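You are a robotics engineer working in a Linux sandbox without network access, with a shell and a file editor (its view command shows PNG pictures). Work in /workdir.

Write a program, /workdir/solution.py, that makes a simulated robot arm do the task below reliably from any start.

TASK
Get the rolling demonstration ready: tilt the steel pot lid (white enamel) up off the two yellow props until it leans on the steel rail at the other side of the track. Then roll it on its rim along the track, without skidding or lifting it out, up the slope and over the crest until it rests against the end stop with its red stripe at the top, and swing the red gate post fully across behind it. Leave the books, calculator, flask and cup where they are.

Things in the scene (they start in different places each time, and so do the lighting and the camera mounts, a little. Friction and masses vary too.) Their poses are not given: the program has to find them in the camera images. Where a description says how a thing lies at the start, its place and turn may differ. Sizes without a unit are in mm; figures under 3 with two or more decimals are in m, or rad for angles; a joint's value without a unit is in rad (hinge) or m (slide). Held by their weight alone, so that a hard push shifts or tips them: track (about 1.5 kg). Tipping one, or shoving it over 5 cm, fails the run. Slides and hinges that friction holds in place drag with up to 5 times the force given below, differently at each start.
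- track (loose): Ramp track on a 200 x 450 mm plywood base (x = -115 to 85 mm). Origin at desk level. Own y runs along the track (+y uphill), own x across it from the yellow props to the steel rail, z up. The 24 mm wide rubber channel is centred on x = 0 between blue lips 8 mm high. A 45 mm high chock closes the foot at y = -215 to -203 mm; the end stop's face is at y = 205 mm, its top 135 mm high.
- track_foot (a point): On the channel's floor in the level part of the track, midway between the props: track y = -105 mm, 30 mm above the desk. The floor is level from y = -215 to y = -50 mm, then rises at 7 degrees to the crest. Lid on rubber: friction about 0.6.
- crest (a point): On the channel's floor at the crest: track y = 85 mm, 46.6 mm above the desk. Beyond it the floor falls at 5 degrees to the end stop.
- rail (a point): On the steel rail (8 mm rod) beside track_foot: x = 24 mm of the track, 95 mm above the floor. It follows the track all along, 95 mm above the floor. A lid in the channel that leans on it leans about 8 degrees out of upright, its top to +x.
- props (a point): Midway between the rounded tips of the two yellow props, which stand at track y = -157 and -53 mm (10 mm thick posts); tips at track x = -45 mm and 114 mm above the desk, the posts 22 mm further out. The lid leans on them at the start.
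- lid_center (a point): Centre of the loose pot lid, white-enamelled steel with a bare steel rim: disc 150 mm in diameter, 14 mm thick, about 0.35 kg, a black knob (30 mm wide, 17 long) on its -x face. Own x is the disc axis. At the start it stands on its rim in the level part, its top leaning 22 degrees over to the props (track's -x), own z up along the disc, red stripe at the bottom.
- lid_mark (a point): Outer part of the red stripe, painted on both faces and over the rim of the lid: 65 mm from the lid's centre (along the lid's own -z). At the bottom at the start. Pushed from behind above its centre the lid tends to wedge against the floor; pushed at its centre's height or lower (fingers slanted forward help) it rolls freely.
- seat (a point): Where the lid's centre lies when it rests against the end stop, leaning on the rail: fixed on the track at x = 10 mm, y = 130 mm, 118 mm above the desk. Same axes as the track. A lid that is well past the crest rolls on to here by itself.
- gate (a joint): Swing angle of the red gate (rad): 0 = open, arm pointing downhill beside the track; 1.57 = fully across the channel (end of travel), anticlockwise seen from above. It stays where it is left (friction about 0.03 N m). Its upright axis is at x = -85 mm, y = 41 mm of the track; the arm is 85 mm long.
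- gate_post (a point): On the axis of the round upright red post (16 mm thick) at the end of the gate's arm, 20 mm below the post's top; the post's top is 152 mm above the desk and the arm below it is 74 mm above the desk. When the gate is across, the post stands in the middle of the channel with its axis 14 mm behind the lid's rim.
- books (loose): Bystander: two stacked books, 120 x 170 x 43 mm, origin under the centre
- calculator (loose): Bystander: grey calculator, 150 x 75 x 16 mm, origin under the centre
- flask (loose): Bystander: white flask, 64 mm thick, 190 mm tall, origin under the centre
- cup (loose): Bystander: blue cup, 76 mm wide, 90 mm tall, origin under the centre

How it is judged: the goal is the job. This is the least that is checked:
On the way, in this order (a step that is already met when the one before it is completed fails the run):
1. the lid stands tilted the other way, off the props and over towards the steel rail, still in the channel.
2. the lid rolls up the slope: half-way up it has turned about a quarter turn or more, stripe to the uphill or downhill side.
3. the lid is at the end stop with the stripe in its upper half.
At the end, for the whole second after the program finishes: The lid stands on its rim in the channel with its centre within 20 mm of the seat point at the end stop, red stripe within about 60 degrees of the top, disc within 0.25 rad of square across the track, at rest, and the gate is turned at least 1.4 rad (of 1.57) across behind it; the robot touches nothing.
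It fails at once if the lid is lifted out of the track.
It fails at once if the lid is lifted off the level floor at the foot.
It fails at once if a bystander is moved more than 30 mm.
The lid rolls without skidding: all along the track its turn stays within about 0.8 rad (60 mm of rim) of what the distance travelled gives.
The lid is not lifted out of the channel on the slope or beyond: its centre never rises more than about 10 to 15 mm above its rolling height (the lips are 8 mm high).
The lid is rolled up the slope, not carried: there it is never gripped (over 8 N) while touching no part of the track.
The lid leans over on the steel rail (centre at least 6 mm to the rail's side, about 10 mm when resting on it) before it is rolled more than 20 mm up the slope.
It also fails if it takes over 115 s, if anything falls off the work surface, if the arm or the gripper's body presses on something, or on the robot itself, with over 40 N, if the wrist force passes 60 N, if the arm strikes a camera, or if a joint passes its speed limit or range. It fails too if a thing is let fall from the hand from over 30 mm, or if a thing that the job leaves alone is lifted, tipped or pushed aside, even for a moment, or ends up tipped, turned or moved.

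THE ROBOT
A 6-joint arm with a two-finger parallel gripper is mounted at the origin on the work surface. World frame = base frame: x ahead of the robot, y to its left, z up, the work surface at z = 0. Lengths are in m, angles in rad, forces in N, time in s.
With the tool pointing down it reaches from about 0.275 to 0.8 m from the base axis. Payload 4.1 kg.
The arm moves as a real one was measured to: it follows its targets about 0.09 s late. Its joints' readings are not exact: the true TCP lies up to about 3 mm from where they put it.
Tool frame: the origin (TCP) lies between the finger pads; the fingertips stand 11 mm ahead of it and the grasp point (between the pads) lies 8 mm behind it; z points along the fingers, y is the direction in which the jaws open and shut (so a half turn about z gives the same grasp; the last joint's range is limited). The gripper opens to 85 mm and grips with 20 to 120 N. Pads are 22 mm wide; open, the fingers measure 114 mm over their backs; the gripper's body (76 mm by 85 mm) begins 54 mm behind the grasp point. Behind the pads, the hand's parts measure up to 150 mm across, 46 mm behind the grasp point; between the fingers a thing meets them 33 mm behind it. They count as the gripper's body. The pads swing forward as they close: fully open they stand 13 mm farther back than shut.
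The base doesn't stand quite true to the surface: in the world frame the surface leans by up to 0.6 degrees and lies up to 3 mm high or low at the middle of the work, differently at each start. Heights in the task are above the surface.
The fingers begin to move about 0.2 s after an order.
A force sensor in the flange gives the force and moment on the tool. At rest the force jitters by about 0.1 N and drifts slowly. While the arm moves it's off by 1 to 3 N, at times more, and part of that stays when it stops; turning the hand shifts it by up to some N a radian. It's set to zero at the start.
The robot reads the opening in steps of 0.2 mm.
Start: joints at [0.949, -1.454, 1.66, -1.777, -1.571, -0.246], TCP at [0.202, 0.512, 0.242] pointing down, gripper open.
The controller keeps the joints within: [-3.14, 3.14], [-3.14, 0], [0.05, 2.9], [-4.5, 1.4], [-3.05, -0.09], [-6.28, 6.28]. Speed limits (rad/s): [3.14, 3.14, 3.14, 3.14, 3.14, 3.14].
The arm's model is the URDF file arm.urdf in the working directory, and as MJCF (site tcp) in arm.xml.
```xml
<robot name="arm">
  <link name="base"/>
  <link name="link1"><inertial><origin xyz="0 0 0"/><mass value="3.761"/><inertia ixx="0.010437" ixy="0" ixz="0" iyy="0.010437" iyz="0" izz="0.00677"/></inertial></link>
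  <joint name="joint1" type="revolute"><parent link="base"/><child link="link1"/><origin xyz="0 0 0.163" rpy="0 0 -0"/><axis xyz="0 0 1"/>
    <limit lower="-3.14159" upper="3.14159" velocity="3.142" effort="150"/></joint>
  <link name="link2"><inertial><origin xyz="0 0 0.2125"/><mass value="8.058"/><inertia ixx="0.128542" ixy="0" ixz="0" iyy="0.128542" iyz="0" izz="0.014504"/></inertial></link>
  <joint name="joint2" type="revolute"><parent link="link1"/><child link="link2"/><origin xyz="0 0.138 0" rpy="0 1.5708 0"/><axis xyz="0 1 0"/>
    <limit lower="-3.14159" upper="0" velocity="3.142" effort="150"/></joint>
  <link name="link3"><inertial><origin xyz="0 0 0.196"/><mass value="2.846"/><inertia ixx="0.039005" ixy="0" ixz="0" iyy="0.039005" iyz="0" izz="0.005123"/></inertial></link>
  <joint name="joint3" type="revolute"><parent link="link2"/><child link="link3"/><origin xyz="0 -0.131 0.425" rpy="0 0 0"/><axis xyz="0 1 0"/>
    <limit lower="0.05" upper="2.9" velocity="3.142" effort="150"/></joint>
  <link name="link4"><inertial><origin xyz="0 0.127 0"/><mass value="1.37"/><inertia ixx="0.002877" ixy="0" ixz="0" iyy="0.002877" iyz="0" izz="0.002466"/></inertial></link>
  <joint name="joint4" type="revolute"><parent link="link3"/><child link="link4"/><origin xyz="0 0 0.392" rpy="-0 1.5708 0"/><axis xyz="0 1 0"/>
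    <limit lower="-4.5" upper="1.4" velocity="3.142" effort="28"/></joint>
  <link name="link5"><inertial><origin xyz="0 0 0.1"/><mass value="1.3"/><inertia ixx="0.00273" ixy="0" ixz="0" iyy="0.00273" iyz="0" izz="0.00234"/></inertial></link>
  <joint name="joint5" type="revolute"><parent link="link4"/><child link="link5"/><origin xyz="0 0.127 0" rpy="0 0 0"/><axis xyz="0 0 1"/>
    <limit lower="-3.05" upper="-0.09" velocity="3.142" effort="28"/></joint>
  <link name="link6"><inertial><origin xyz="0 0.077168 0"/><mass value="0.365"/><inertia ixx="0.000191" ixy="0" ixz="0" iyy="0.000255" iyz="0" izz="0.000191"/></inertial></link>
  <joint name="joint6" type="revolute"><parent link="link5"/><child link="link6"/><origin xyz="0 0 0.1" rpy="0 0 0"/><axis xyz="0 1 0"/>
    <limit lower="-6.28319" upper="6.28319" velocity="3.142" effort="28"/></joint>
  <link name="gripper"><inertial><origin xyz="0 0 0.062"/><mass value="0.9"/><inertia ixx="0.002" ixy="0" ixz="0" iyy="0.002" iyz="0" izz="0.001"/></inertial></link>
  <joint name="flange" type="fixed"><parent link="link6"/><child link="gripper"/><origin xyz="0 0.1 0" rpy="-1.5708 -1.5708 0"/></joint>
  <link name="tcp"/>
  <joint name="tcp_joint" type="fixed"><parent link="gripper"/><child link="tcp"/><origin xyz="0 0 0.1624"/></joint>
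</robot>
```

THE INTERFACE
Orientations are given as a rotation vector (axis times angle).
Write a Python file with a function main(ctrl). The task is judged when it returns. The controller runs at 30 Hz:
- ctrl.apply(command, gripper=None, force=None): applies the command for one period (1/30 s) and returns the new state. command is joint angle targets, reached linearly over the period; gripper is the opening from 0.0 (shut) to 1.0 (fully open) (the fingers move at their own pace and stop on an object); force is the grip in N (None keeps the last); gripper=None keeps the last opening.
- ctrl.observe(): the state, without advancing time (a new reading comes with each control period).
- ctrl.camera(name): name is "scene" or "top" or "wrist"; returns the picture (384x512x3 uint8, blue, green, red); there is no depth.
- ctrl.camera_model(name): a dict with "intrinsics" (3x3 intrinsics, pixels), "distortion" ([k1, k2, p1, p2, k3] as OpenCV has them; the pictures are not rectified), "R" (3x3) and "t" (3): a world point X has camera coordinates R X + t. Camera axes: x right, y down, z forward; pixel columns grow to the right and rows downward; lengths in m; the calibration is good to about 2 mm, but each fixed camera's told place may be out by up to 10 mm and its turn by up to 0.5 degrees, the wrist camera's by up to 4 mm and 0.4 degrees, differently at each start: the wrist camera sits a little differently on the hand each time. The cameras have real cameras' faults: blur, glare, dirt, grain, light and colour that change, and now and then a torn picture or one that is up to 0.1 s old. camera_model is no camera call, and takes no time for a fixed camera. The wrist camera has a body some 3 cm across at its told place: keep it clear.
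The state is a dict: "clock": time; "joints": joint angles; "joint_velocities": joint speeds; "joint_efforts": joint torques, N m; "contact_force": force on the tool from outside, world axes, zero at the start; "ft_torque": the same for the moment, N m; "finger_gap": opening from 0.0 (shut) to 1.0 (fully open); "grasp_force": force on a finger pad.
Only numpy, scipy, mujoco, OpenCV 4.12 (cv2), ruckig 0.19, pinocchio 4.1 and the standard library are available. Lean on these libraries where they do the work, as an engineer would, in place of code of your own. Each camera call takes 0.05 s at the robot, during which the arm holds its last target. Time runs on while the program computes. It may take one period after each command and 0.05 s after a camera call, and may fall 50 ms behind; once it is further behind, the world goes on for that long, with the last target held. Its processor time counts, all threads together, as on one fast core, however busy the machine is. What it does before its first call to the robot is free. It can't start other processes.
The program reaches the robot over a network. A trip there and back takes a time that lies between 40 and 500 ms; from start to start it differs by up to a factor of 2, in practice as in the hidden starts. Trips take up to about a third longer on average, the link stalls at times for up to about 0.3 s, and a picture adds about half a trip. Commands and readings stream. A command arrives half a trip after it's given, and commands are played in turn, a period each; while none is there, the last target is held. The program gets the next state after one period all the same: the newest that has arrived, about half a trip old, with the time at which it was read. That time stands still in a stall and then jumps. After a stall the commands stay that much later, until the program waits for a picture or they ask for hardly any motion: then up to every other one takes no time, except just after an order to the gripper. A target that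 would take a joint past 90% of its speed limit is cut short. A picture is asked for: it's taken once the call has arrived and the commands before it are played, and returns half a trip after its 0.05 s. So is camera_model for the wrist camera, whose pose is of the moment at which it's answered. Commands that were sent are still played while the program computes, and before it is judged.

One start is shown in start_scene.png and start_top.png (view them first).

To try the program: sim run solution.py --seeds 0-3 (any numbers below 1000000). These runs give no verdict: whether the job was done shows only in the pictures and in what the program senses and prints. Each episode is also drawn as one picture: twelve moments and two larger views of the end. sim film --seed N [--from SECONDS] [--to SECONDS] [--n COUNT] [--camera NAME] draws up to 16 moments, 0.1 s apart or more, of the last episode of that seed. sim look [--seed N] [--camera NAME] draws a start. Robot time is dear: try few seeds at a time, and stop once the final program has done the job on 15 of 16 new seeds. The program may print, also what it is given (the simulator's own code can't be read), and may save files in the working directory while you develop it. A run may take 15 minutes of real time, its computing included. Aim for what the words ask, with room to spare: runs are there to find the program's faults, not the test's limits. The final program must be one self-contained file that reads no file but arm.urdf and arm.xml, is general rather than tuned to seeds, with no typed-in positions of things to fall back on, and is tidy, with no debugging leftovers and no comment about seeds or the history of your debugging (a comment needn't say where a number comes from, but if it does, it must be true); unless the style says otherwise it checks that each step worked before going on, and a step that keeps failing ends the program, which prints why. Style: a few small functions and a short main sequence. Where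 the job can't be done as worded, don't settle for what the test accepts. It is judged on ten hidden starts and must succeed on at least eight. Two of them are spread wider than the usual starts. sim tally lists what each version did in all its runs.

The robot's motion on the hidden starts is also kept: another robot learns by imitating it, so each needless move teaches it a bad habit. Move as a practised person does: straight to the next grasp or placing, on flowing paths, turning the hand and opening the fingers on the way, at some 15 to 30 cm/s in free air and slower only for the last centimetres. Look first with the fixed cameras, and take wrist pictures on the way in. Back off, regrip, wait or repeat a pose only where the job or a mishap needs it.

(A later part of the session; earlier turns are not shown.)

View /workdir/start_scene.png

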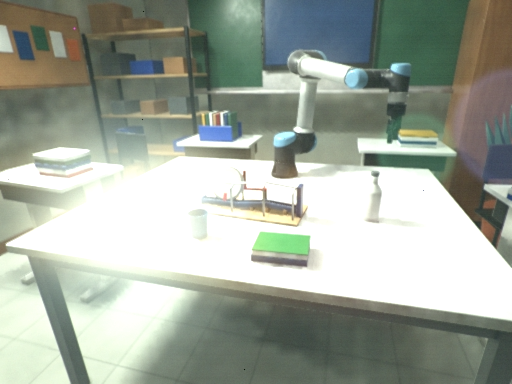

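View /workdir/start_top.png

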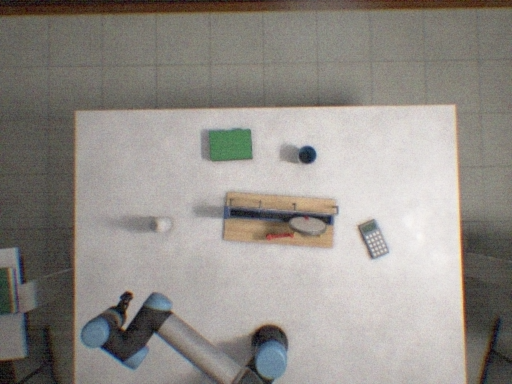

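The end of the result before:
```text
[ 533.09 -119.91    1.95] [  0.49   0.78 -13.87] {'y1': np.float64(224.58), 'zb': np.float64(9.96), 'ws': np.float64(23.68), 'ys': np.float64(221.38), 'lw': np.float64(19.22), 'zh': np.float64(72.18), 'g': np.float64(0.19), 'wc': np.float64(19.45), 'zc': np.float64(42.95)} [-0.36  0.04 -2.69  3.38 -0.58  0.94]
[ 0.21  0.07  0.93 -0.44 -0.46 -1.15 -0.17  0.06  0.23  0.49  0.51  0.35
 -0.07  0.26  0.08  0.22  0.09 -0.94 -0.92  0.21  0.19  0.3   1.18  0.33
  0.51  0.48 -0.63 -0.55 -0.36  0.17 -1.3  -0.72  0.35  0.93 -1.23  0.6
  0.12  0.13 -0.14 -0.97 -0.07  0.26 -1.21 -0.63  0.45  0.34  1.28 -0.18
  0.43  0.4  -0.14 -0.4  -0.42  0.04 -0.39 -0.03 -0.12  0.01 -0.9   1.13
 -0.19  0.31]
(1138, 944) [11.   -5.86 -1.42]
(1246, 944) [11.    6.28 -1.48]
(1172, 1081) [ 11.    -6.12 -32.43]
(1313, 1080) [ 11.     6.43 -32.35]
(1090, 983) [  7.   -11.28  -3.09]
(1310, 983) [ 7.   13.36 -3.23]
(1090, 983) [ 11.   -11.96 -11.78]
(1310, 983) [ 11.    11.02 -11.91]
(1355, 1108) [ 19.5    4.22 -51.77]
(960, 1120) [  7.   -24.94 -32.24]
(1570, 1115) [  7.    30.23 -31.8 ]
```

```bash
cd /workdir; cat > geo.py <<'E'
import numpy as np, mujoco
from scipy.spatial.transform import Rotation as Rot
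def floor(y): return np.interp(y,[-215,-50,85,205],[30,30,46.6,36.1])
def cz(y):
    ys=np.linspace(-215,205,1000); d=75**2-(ys-y)**2; return np.max(np.where(d>0,floor(ys)+np.sqrt(np.abs(d)),0))
def cap(n,a,b,r,t='capsule'): return f'<geom name="{n}" type="{t}" fromto="{" ".join(str(v/1000) for v in (*a,*b))}" size="{r/1000}"/>'
def box(n,lo,hi): lo,hi=np.array(lo)/1000,np.array(hi)/1000; return f'<geom name="{n}" type="box" pos="{" ".join(map(str,(lo+hi)/2))}" size="{" ".join(map(str,(hi-lo)/2))}"/>'
def hull(n,prof,w): return f'<mesh name="{n}" vertex="{" ".join(f"{sx*w/1000} {sy*y/1000} {z/1000}" for y,z in prof for sx in(1,-1) for sy in (1,-1))}"/>'
def model(g=.25):
    px,py=-85+85*np.sin(g),41-85*np.cos(g)
    H=box('pad',(-11,-8,-26),(11,8,11))+'<geom name="fol" type="mesh" mesh="fol"/><geom name="back" type="mesh" mesh="back"/>'+box('spring',(-19.5,-20,-97),(19.5,20,-27))+''.join(cap(f'coup{s}',(0,s*25,-40),(0,s*55,-77),10) for s in(1,-1))+cap('base',(0,0,-62),(0,0,-162),38,'cylinder')+box('base2',(-22,-42.5,-110),(22,42.5,-62))+cap('cam',(66,-21,-132),(66,-21,-133),20)
    O=cap('rail0',(24,-215,125),(24,-50,125),4)+cap('rail1',(24,-50,125),(24,85,141.6),4)+cap('rail2',(24,85,141.6),(24,205,131),4)+''.join(cap(f'prop{y}',(-67,y,114),(-45,y,114),5)+cap(f'propp{y}',(-67,y,10),(-67,y,114),5) for y in(-157,-53))+cap('post',(px,py,70),(px,py,152),8,'cylinder')+box('chock',(-20,-215,0),(20,-203,45))+''.join(cap(f'br{y}',(24,y,floor(y)+95),(60,y,floor(y)+95),4) for y in (-215,-50,85))
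    return mujoco.MjModel.from_xml_string(f'<mujoco><asset>{hull("fol",[(13,-20),(31,-36),(31,-46)],13.5)}{hull("back",[(11,1),(13,-3),(14.5,-26)],8)}</asset><worldbody>{O}<body name="lid" mocap="true">{cap("lid",(-7,0,0),(7,0,0),75,"cylinder")}</body><body name="hand" mocap="true">{H}</body></worldbody></mujoco>')
m=model(); d=mujoco.MjData(m)
hand=[i for i in range(m.ngeom) if m.geom_bodyid[i]==2]; obs=[i for i in range(m.ngeom) if m.geom_bodyid[i]==0]; lid=m.geom('lid').id
def ori(phi,lean,spin): return Rot.from_euler('y',-lean,degrees=True)*Rot.from_euler('x',phi,degrees=True)*Rot.from_euler('x',180,degrees=True)*Rot.from_euler('z',spin,degrees=True)
def clear(p,R):
    d.mocap_pos[1]=np.array(p)/1000; d.mocap_quat[1]=R.as_quat(scalar_first=True); mujoco.mj_kinematics(m,d)
    return min((round(mujoco.mj_geomDistance(m,d,a,b,.05,None)*1000,1),m.geom(a).name,m.geom(b).name) for a in hand for b in obs)
def ev(phi,lean,spin,al,x,ys):
    R=ori(phi,lean,spin); out=[]
    for y in ys:
        d.mocap_pos[0]=np.array([10,y,cz(y)-1])/1000; d.mocap_quat[0]=Rot.from_euler('y',8,degrees=True).as_quat(scalar_first=True)
        c=np.array([x,y-75*np.cos(np.radians(al)),cz(y)-75*np.sin(np.radians(al))])
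        out.append(clear(c-R.apply([0,-8,11]),R))
    return min(out),min((round(mujoco.mj_geomDistance(m,d,a,lid,.05,None)*1000,1),m.geom(a).name) for a in hand[1:])
if __name__=='__main__':
  for al in (10,15,20,25):
    for phi in (25,30,35,40):
        r=[(ev(phi,l,s,al,x,np.arange(-125,121,15)),l,s,x) for l in (0,4,8,12,16) for s in (0,) for x in (0,3)]
        print(al,phi,*sorted(r)[-2:])
E
python geo.py
```

```text
10 25 (((5.1, 'base', 'post'), (0.3, 'back')), 16, 0, 0) (((5.7, 'spring', 'rail0'), (0.3, 'back')), 12, 0, 0)
10 30 (((4.6, 'base', 'post'), (1.3, 'back')), 16, 0, 0) (((4.9, 'spring', 'rail0'), (1.3, 'back')), 12, 0, 0)
10 35 (((3.9, 'base', 'post'), (2.1, 'back')), 16, 0, 0) (((4.1, 'spring', 'rail0'), (2.1, 'back')), 12, 0, 0)
10 40 (((3.1, 'base', 'rail0'), (3.0, 'back')), 12, 0, 0) (((4.0, 'base', 'post'), (3.0, 'back')), 16, 0, 0)
15 25 (((4.5, 'spring', 'rail0'), (-1.1, 'back')), 16, 0, 3) (((5.6, 'spring', 'rail0'), (-1.1, 'back')), 12, 0, 0)
15 30 (((3.7, 'base2', 'rail0'), (0.2, 'back')), 8, 0, 0) (((5.1, 'spring', 'rail1'), (0.2, 'back')), 12, 0, 0)
15 35 (((3.4, 'spring', 'br-50'), (1.0, 'back')), 16, 0, 3) (((3.8, 'base', 'rail0'), (1.1, 'back')), 12, 0, 0)
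15 40 (((-0.5, 'base', 'rail0'), (1.9, 'back')), 16, 0, 3) (((0.2, 'base', 'prop-157'), (2.0, 'back')), 16, 0, 0)
20 25 (((4.6, 'base2', 'rail0'), (-2.5, 'back')), 8, 0, 0) (((4.8, 'base', 'post'), (-2.6, 'back')), 12, 0, 0)
20 30 (((3.5, 'base', 'post'), (-1.3, 'back')), 16, 0, 3) (((4.3, 'base', 'br-215'), (-1.3, 'back')), 12, 0, 0)
20 35 (((-0.5, 'base', 'rail0'), (-0.0, 'back')), 12, 0, 0) (((0.7, 'base', 'rail0'), (-0.1, 'back')), 16, 0, 3)
20 40 (((-4.5, 'base', 'prop-157'), (0.9, 'back')), 16, 0, 0) (((-3.8, 'base', 'rail0'), (0.8, 'back')), 16, 0, 3)
25 25 (((0.9, 'base', 'rail0'), (-4.0, 'back')), 8, 0, 0) (((2.6, 'base', 'rail0'), (-4.1, 'back')), 12, 0, 3)
25 30 (((-2.2, 'base', 'rail0'), (-2.8, 'back')), 12, 0, 3) (((0.0, 'base', 'rail0'), (-2.7, 'back')), 12, 0, 0)
25 35 (((-4.4, 'base', 'prop-157'), (-1.5, 'back')), 16, 0, 3) (((-3.9, 'base', 'rail0'), (-1.4, 'back')), 12, 0, 0)
25 40 (((-6.7, 'base', 'rail0'), (-0.2, 'back')), 12, 0, 0) (((-5.8, 'base', 'rail0'), (-0.3, 'back')), 16, 0, 3)
```

```bash
cd /workdir; cat > solution.py <<'E'
"""Tilt the pot lid onto the rail, roll it over the crest and close the gate behind it.

The shut fingers do all three jobs by pushing. Lengths are in mm and angles in rad.
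Unless noted otherwise, places are in the track's own frame.
"""
import cv2
import mujoco
import numpy as np
from scipy.ndimage import convolve1d
from scipy.optimize import least_squares
from scipy.spatial.transform import Rotation, Slerp

RATE = 30
FAST, NEAR, PUSH, CREEP = 270, 150, 80, 30


class Failure(Exception):
    """The job cannot go on."""


def pose(position, rotation=Rotation.identity()):
    matrix = np.eye(4)
    matrix[:3, :3], matrix[:3, 3] = rotation.as_matrix(), position
    return matrix


def hand(tip, slant=0.0, lean=0.0, turn=0.0):
    """TCP pose with the fingertips at `tip`, slanted towards +y, the wrist leaning to -x."""
    rotation = Rotation.from_euler("xyz", [np.pi + slant, -lean, turn])
    return pose(tip - rotation.apply([0, 0, 11]), rotation)


class Arm:
    def __init__(self, ctrl):
        self.ctrl = ctrl
        self.model = mujoco.MjModel.from_xml_path("arm.xml")
        self.data = mujoco.MjData(self.model)
        self.target = np.array(ctrl.observe()["joints"])

    def tcp(self, joints):
        self.data.qpos[:] = joints
        mujoco.mj_kinematics(self.model, self.data)
        matrix = np.eye(4)
        matrix[:3, :3] = self.data.site_xmat[0].reshape(3, 3)
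        matrix[:3, 3] = 1000 * self.data.site_xpos[0]
        return matrix

    def solve(self, goal, joints):
        jacobian, turn, quat = np.zeros((6, 6)), np.zeros(3), np.zeros(4)
        for _ in range(20):
            now = self.tcp(joints)
            mujoco.mju_mat2Quat(quat, (goal[:3, :3] @ now[:3, :3].T).ravel())
            mujoco.mju_quat2Vel(turn, quat, 1)
            error = np.r_[(goal[:3, 3] - now[:3, 3]) / 1000, turn]
            if np.abs(error).max() < 5e-5:
                return joints
            mujoco.mj_comPos(self.model, self.data)
            mujoco.mj_jacSite(self.model, self.data, jacobian[:3], jacobian[3:], 0)
            joints = joints + np.linalg.solve(jacobian, error)
        raise Failure("the track is out of the arm's reach")

    def plan(self, frame, legs):
        """Joint targets through (pose, speed) legs, with corners and speed changes rounded."""
        poses = np.array([self.tcp(self.target)] + [frame @ goal for goal, _ in legs])
        turns = Rotation.from_matrix(poses[:, :3, :3])
        travel = np.linalg.norm(np.diff(poses[:, :3, 3], axis=0), axis=1) / [v for _, v in legs]
        turning = (turns[1:] * turns[:-1].inv()).magnitude() / 1.2
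        knots = np.r_[0, np.cumsum(np.maximum(travel, turning) + 1e-6)]
        times = np.linspace(0, knots[-1], int(knots[-1] * RATE) + 2)
        goals = np.tile(np.eye(4), (len(times), 1, 1))
        goals[:, :3, :3] = Slerp(knots, turns)(times).as_matrix()
        goals[:, :3, 3] = np.transpose([np.interp(times, knots, p) for p in poses[:, :3, 3].T])
        path = [self.target]
        for goal in goals[1:]:
            path.append(self.solve(goal, path[-1]))
        window = np.hanning(15)[1:-1]
        path = np.pad(path, ((6, 6), (0, 0)), "edge")
        return convolve1d(path, window / window.sum(), axis=0, mode="nearest")[1:]

    def move(self, frame, legs, limit=20):
        for self.target in self.plan(frame, legs):
            self.ctrl.apply(self.target, gripper=0.0)

    def settle(self):
        for _ in range(6):
            self.ctrl.apply(self.target)


class View:
    """A picture with its camera; `place` is the camera's pose in the frame of interest."""

    def __init__(self, picture, model, place):
        self.model, self.place = model, place
        self.picture = picture

    def project(self, points):
        local = (points - self.place[:3, 3]) @ self.place[:3, :3]
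        depth = np.maximum(local[..., 2], 1)
        x, y = local[..., 0] / depth, local[..., 1] / depth
        k1, k2, p1, p2, k3 = self.model["distortion"]
        r2 = np.minimum(x * x + y * y, 1.5)
        radial = 1 + r2 * (k1 + r2 * (k2 + r2 * k3))
        u = x * radial + 2 * p1 * x * y + p2 * (r2 + 2 * x * x)
        v = y * radial + 2 * p2 * x * y + p1 * (r2 + 2 * y * y)
        lens = self.model["intrinsics"]
        return np.stack([lens[0, 0] * u + lens[0, 2], lens[1, 1] * v + lens[1, 2]], -1)


def camera_pose(model):
    rotation = Rotation.from_matrix(model["R"]).inv()
    return pose(-1000 * rotation.apply(model["t"]), rotation)


def find_track(view):
    """Rough pose of the track: warm plywood with a cold stripe, matched on a plan of the desk."""
    cell = 8
    xs, ys = np.arange(50, 1150, cell), np.arange(-700, 700, cell)
    grid = np.stack(np.meshgrid(xs, ys, [20], indexing="ij"), -1)[:, :, 0]
    blue, green, red = cv2.split(cv2.GaussianBlur(view.picture.astype(np.float32), (0, 0), 0.8))
    plan = cv2.remap((red - blue) / (red + green + blue + 30), view.project(grid).astype(np.float32),
                     None, cv2.INTER_LINEAR, borderMode=cv2.BORDER_REPLICATE)
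    plan = np.clip(plan - np.median(plan), -0.12, 0.12)
    u, v = np.mgrid[-34:35, -34:35] * cell

    def match(yaw):
        x, y = u * np.cos(yaw) + v * np.sin(yaw), v * np.cos(yaw) - u * np.sin(yaw)
        board = (abs(x + 15) < 100) & (abs(y) < 225)
        lid = np.hypot((x + 30) / 32, (y + 105) / 75) < 1
        template = board * ~lid * np.where(abs(x) < 22, -1, 1)
        _, score, _, (j, i) = cv2.minMaxLoc(
            cv2.matchTemplate(plan, template.astype(np.float32), cv2.TM_CCOEFF_NORMED))
        return score, xs[i + 34], ys[j + 34], yaw

    yaw = max(map(match, np.radians(np.arange(-180, 180, 8))))[3]
    score, x, y, yaw = max(map(match, yaw + np.radians(np.arange(-6, 7, 1.5))))
    print(score, x, y, yaw)
    return pose([x, y, 0], Rotation.from_euler("z", yaw)) if score > 0.4 else None
E
cat > probe2.py <<'E'

def main(ctrl):
    import pickle
    arm=Arm(ctrl); out={}
    tm=ctrl.camera_model('top'); wm=ctrl.camera_model('wrist')
    mount=np.linalg.inv(arm.tcp(arm.target))@camera_pose(wm); print(mount[:3,3],wm['intrinsics'][0])
    out['top']=(ctrl.camera('top'),tm); out['w0']=ctrl.camera('wrist'); out['wm']=wm; out['mount']=mount
    tr=find_track(View(*out['top'],camera_pose(tm))); out['tr']=tr
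    arm.move(tr,[(hand([-75,-85,245],.3),FAST)]); arm.settle()
    out['w1']=ctrl.camera('wrist'); out['tcp']=arm.tcp(ctrl.observe()['joints']); print(arm.tcp(arm.target)[:3,3]-out['tcp'][:3,3])
    import glob
    pickle.dump(out,open(f'd/h_{abs(mount[0,3]*1000):.0f}.pkl','wb'))
E
cat > t1.py <<'E'
from solution import *
import pickle,glob,time
o=pickle.load(open(glob.glob('d/probe*')[0],'rb')); cm=o[0][2]
for f in [f'pics/look_{i}.png' for i in range(1,7)]+['start_top.png']:
    t=time.process_time(); find_track(View(cv2.imread(f),cm,camera_pose(cm))); print(time.process_time()-t)
E
python t1.py; cat solution.py probe2.py > p2.py; sim run p2.py --seeds 0-7
```

```text
0.8387963175773621 546 -116 -0.2356194490192345
0.03477978299999995
0.8481759428977966 674 68 0.2356194490192345
0.030235062000000035
0.8129358887672424 634 4 -0.2356194490192345
0.030289022000000054
0.8240768909454346 602 -92 0.017453292519943292
0.02812983999999985
0.7725441455841064 514 -12 -0.2356194490192345
0.02556259000000005
0.8487306833267212 642 -76 -0.09599310885968812
0.02382328999999994
0.8488388061523438 546 -68 -0.06981317007977318
0.029835150999999893
seed 0: ran (5.88 s)
  peaks (forces smoothed over 0.04 s; joint_speed as a share of its limit): {'wrist_N': 2.2, 'joint_speed': 0.27}
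  printed:
    [  66.4477142   -21.42865972 -132.28547886] [314.368   0.    249.524]
    0.8389861583709717 546 -116 -0.2356194490192345
    [-0.00057836  0.00179491  0.00644612]
seed 1: ran (5.35 s)
  peaks (forces smoothed over 0.04 s; joint_speed as a share of its limit): {'wrist_N': 1.8, 'joint_speed': 0.21}
  printed:
    [  66.44322494  -21.42776899 -132.27765972] [314.368   0.    249.524]
    0.8441859483718872 666 84 0.2356194490192345
    [-0.00210432  0.01473494  0.0138867 ]
seed 2: ran (5.98 s)
  peaks (forces smoothed over 0.04 s; joint_speed as a share of its limit): {'wrist_N': 1.41, 'joint_speed': 0.23}
  printed:
    [  66.44788656  -21.41522325 -132.28733798] [314.368   0.    249.524]
    0.8200351595878601 642 12 -0.20943951023931956
    [-0.00098434  0.00675496  0.01030027]
seed 3: ran (5.73 s)
  peaks (forces smoothed over 0.04 s; joint_speed as a share of its limit): {'wrist_N': 1.39, 'joint_speed': 0.24}
  printed:
    [  66.44393394  -21.42658184 -132.27881157] [314.368   0.    249.524]
    0.8513246178627014 586 -76 0.04363323129985824
    [0.00438549 0.00761123 0.01101961]
seed 4: ran (5.69 s)
  peaks (forces smoothed over 0.04 s; joint_speed as a share of its limit): {'wrist_N': 1.87, 'joint_speed': 0.28}
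  printed:
    [  66.44730107  -21.42702429 -132.28607414] [314.368   0.    249.524]
    0.7733854055404663 514 12 -0.20943951023931956
    [ 0.00111367 -0.00060353  0.00375791]
seed 5: ran (6.58 s)
  peaks (forces smoothed over 0.04 s; joint_speed as a share of its limit): {'wrist_N': 2.48, 'joint_speed': 0.24}
  printed:
    [  66.44391094  -21.42446147 -132.27843504] [314.368   0.    249.524]
    0.8455214500427246 626 -76 -0.09599310885968812
    [-0.00125409  0.00700552 -0.00137784]
seed 6: ran (5.84 s)
  peaks (forces smoothed over 0.04 s; joint_speed as a share of its limit): {'wrist_N': 1.41, 'joint_speed': 0.27}
  printed:
    [  66.44444044  -21.42769142 -132.27940821] [314.368   0.    249.524]
    0.8436020016670227 514 -44 -0.04363323129985824
    [0.00031548 0.01293065 0.01964785]
seed 7: ran (5.15 s)
  peaks (forces smoothed over 0.04 s; joint_speed as a share of its limit): {'wrist_N': 2.95, 'joint_speed': 0.24}
  printed:
    [  66.44227967  -21.42548296 -132.27766249] [314.368   0.    249.524]
    0.8282741904258728 578 60 -0.12217304763960307
    [0.00219708 0.02126301 0.02524365]
seed 0 drawn, picture: /workdir/pics/film_9_0.png
seed 1 drawn, picture: /workdir/pics/film_9_1.png
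seed 2 drawn, picture: /workdir/pics/film_9_2.png
seed 3 drawn, picture: /workdir/pics/film_9_3.png
seed 4 drawn, picture: /workdir/pics/film_9_4.png
seed 5 drawn, picture: /workdir/pics/film_9_5.png
seed 6 drawn, picture: /workdir/pics/film_9_6.png
seed 7 drawn, picture: /workdir/pics/film_9_7.png
8 run
```

```bash
cd /workdir; ls d; cat > t2.py <<'E'
from solution import *
import pickle,glob
O=[pickle.load(open(f,'rb')) for f in sorted(glob.glob('d/h_*'))]
cv2.imwrite('a.png',np.vstack([np.hstack([o['w1'] for o in O[i:i+4]]) for i in (0,4)]))
ims=[]
for o in O:
    v=View(o['w0'],o['wm'],o['mount']); im=cv2.resize(o['w0'],None,fx=3,fy=3,interpolation=cv2.INTER_CUBIC)
    for s in(1,-1):
        for p in [(11,42.5,-2),(-11,42.5,-2),(11,49.5,-2),(-11,42.5,-39.5),(11,42.5,-39.5)]:
            u=v.project(np.array(p)*[1,s,1]); cv2.circle(im,tuple(((u+.5)*3).astype(int)),2,(0,0,255),-1)
    ims.append(im[690:1100,480:1480])
cv2.imwrite('b.png',np.vstack([np.hstack(ims[i:i+2]) for i in (0,2,4,6)]))
E
python t2.py
```

View /workdir/a.png

View /workdir/b.png

```text
h_66442.pkl
h_66443.pkl
h_66444.pkl
h_66447.pkl
h_66448.pkl
probe_1056543.pkl
Traceback (most recent call last):
  File "/workdir/t2.py", line 4, in <module>
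    cv2.imwrite('a.png',np.vstack([np.hstack([o['w1'] for o in O[i:i+4]]) for i in (0,4)]))
                        ~~~~~~~~~^^^^^^^^^^^^^^^^^^^^^^^^^^^^^^^^^^^^^^^^^^^^^^^^^^^^^^^^^
ValueError: all the input array dimensions except for the concatenation axis must match exactly, but along dimension 1, the array at index 0 has size 2048 and the array at index 1 has size 512
```

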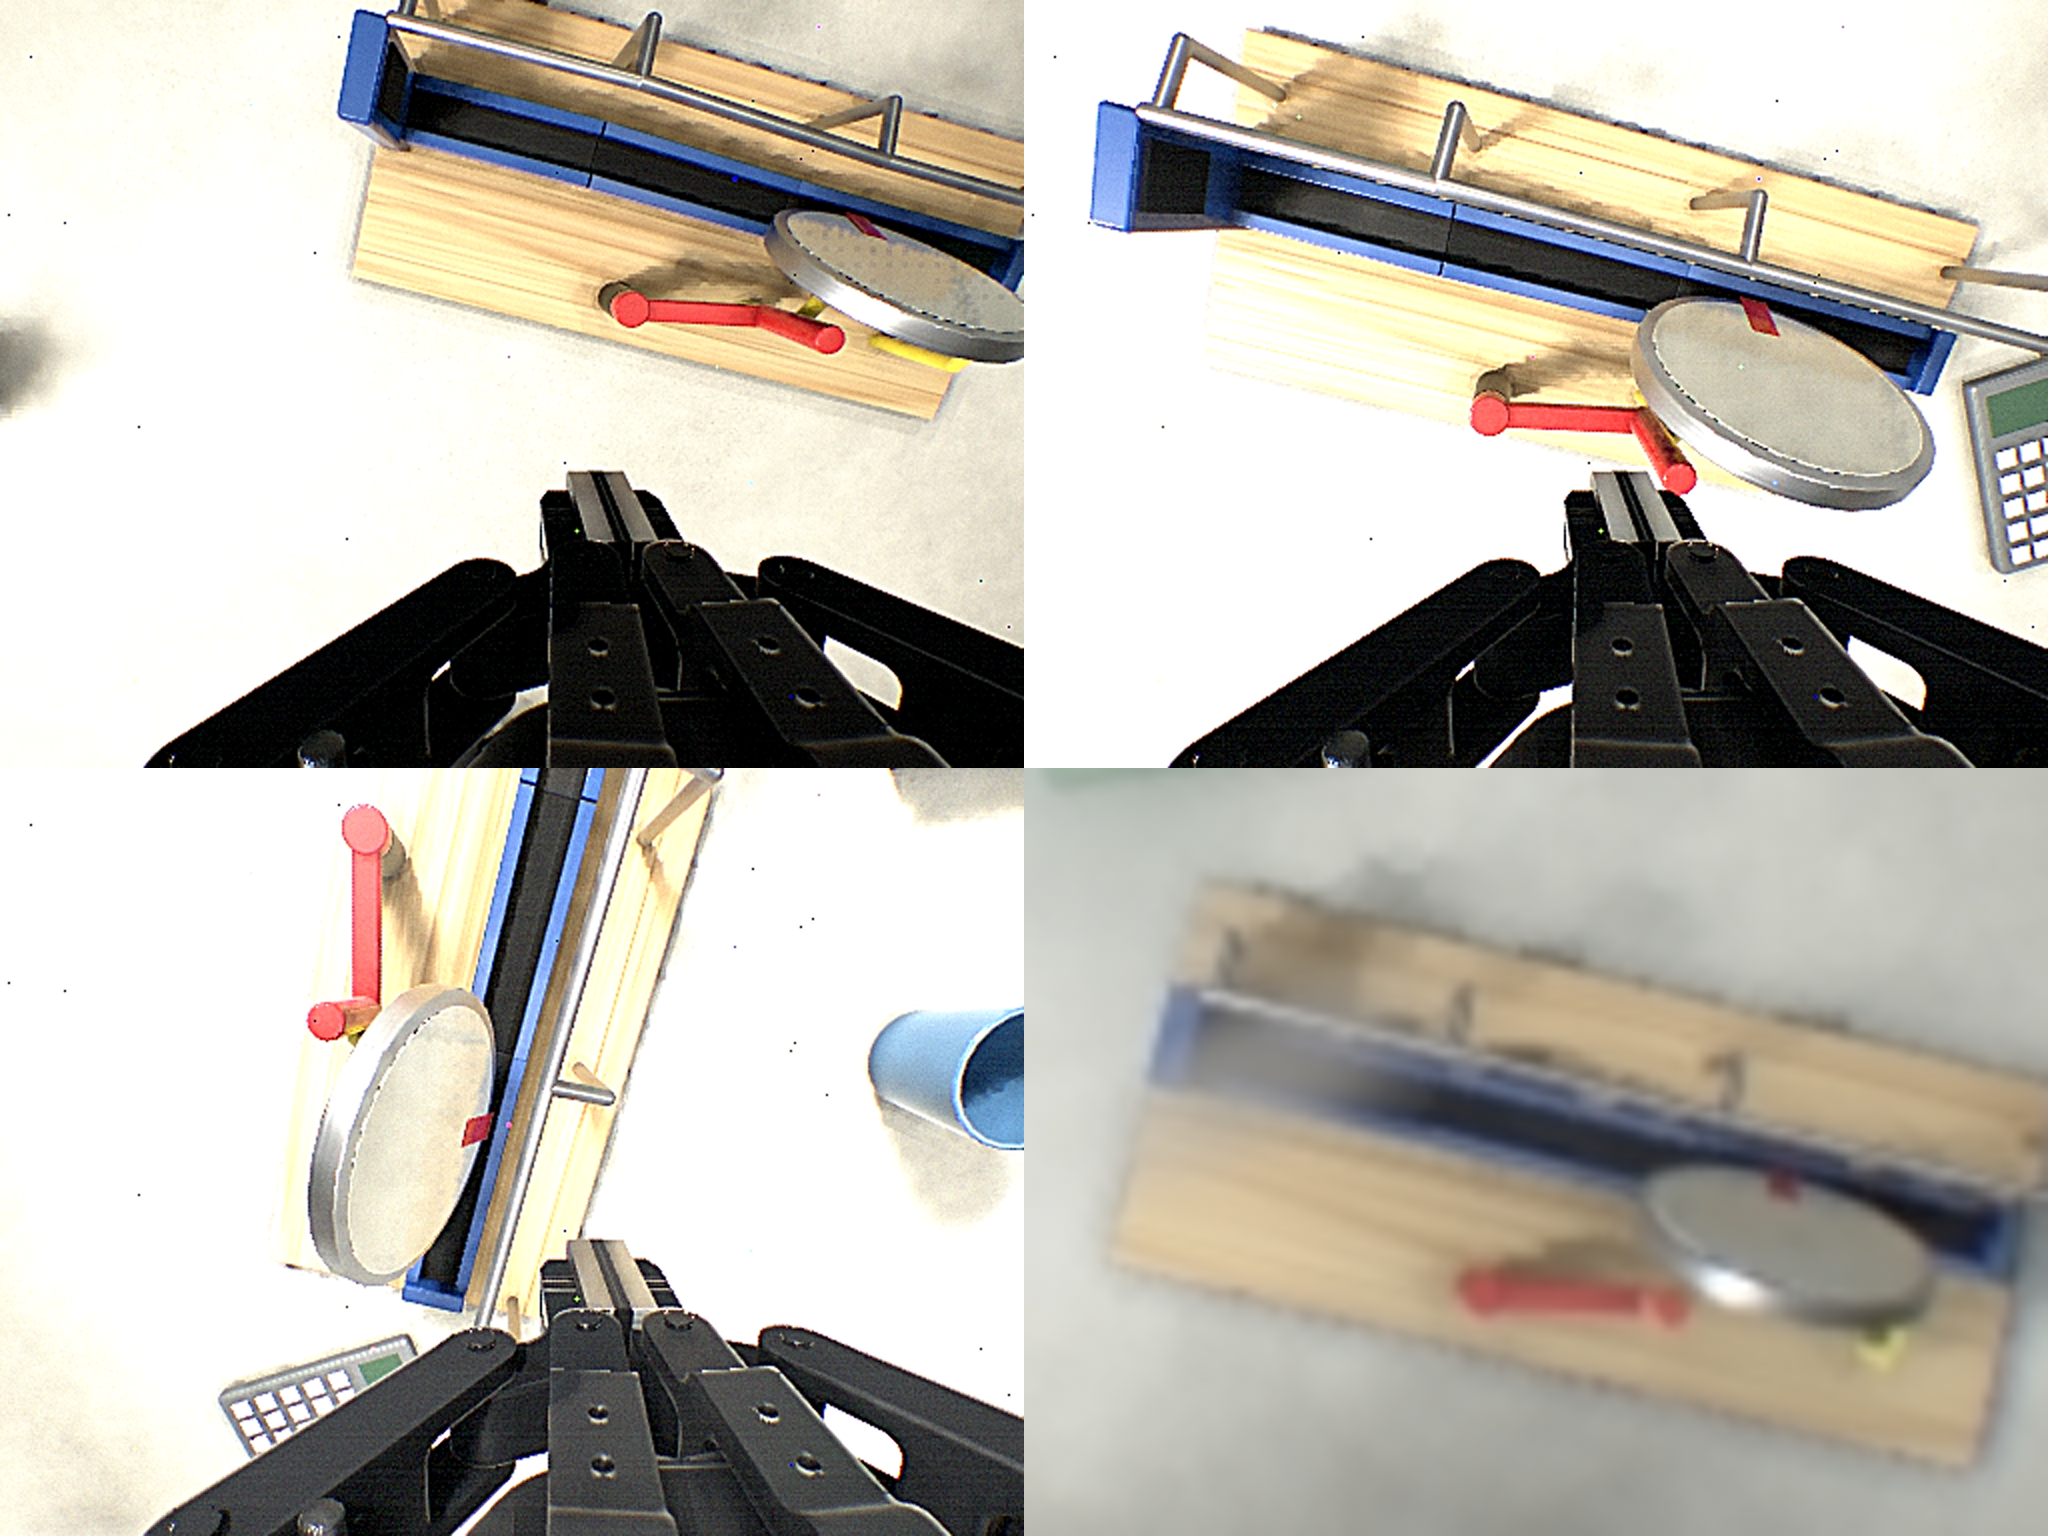

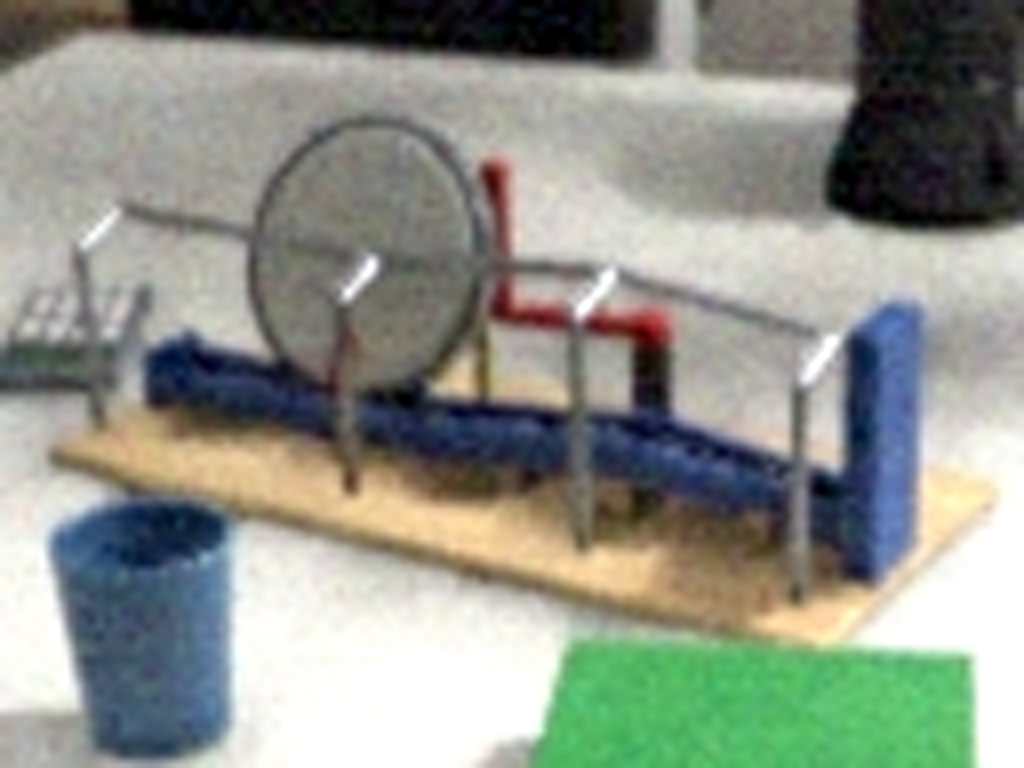

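```bash
cd /workdir; sed -i 's/^cv2.imwrite(.a.png.*/O=O+O[:1]; cv2.imwrite("a.png",np.vstack([np.hstack([o["w1"] for o in O[i:i+3]]) for i in (0,3)]))/; s/(0,2,4,6)/(0,2,4)/' t2.py; python t2.py
```

View /workdir/a.png

View /workdir/b.png

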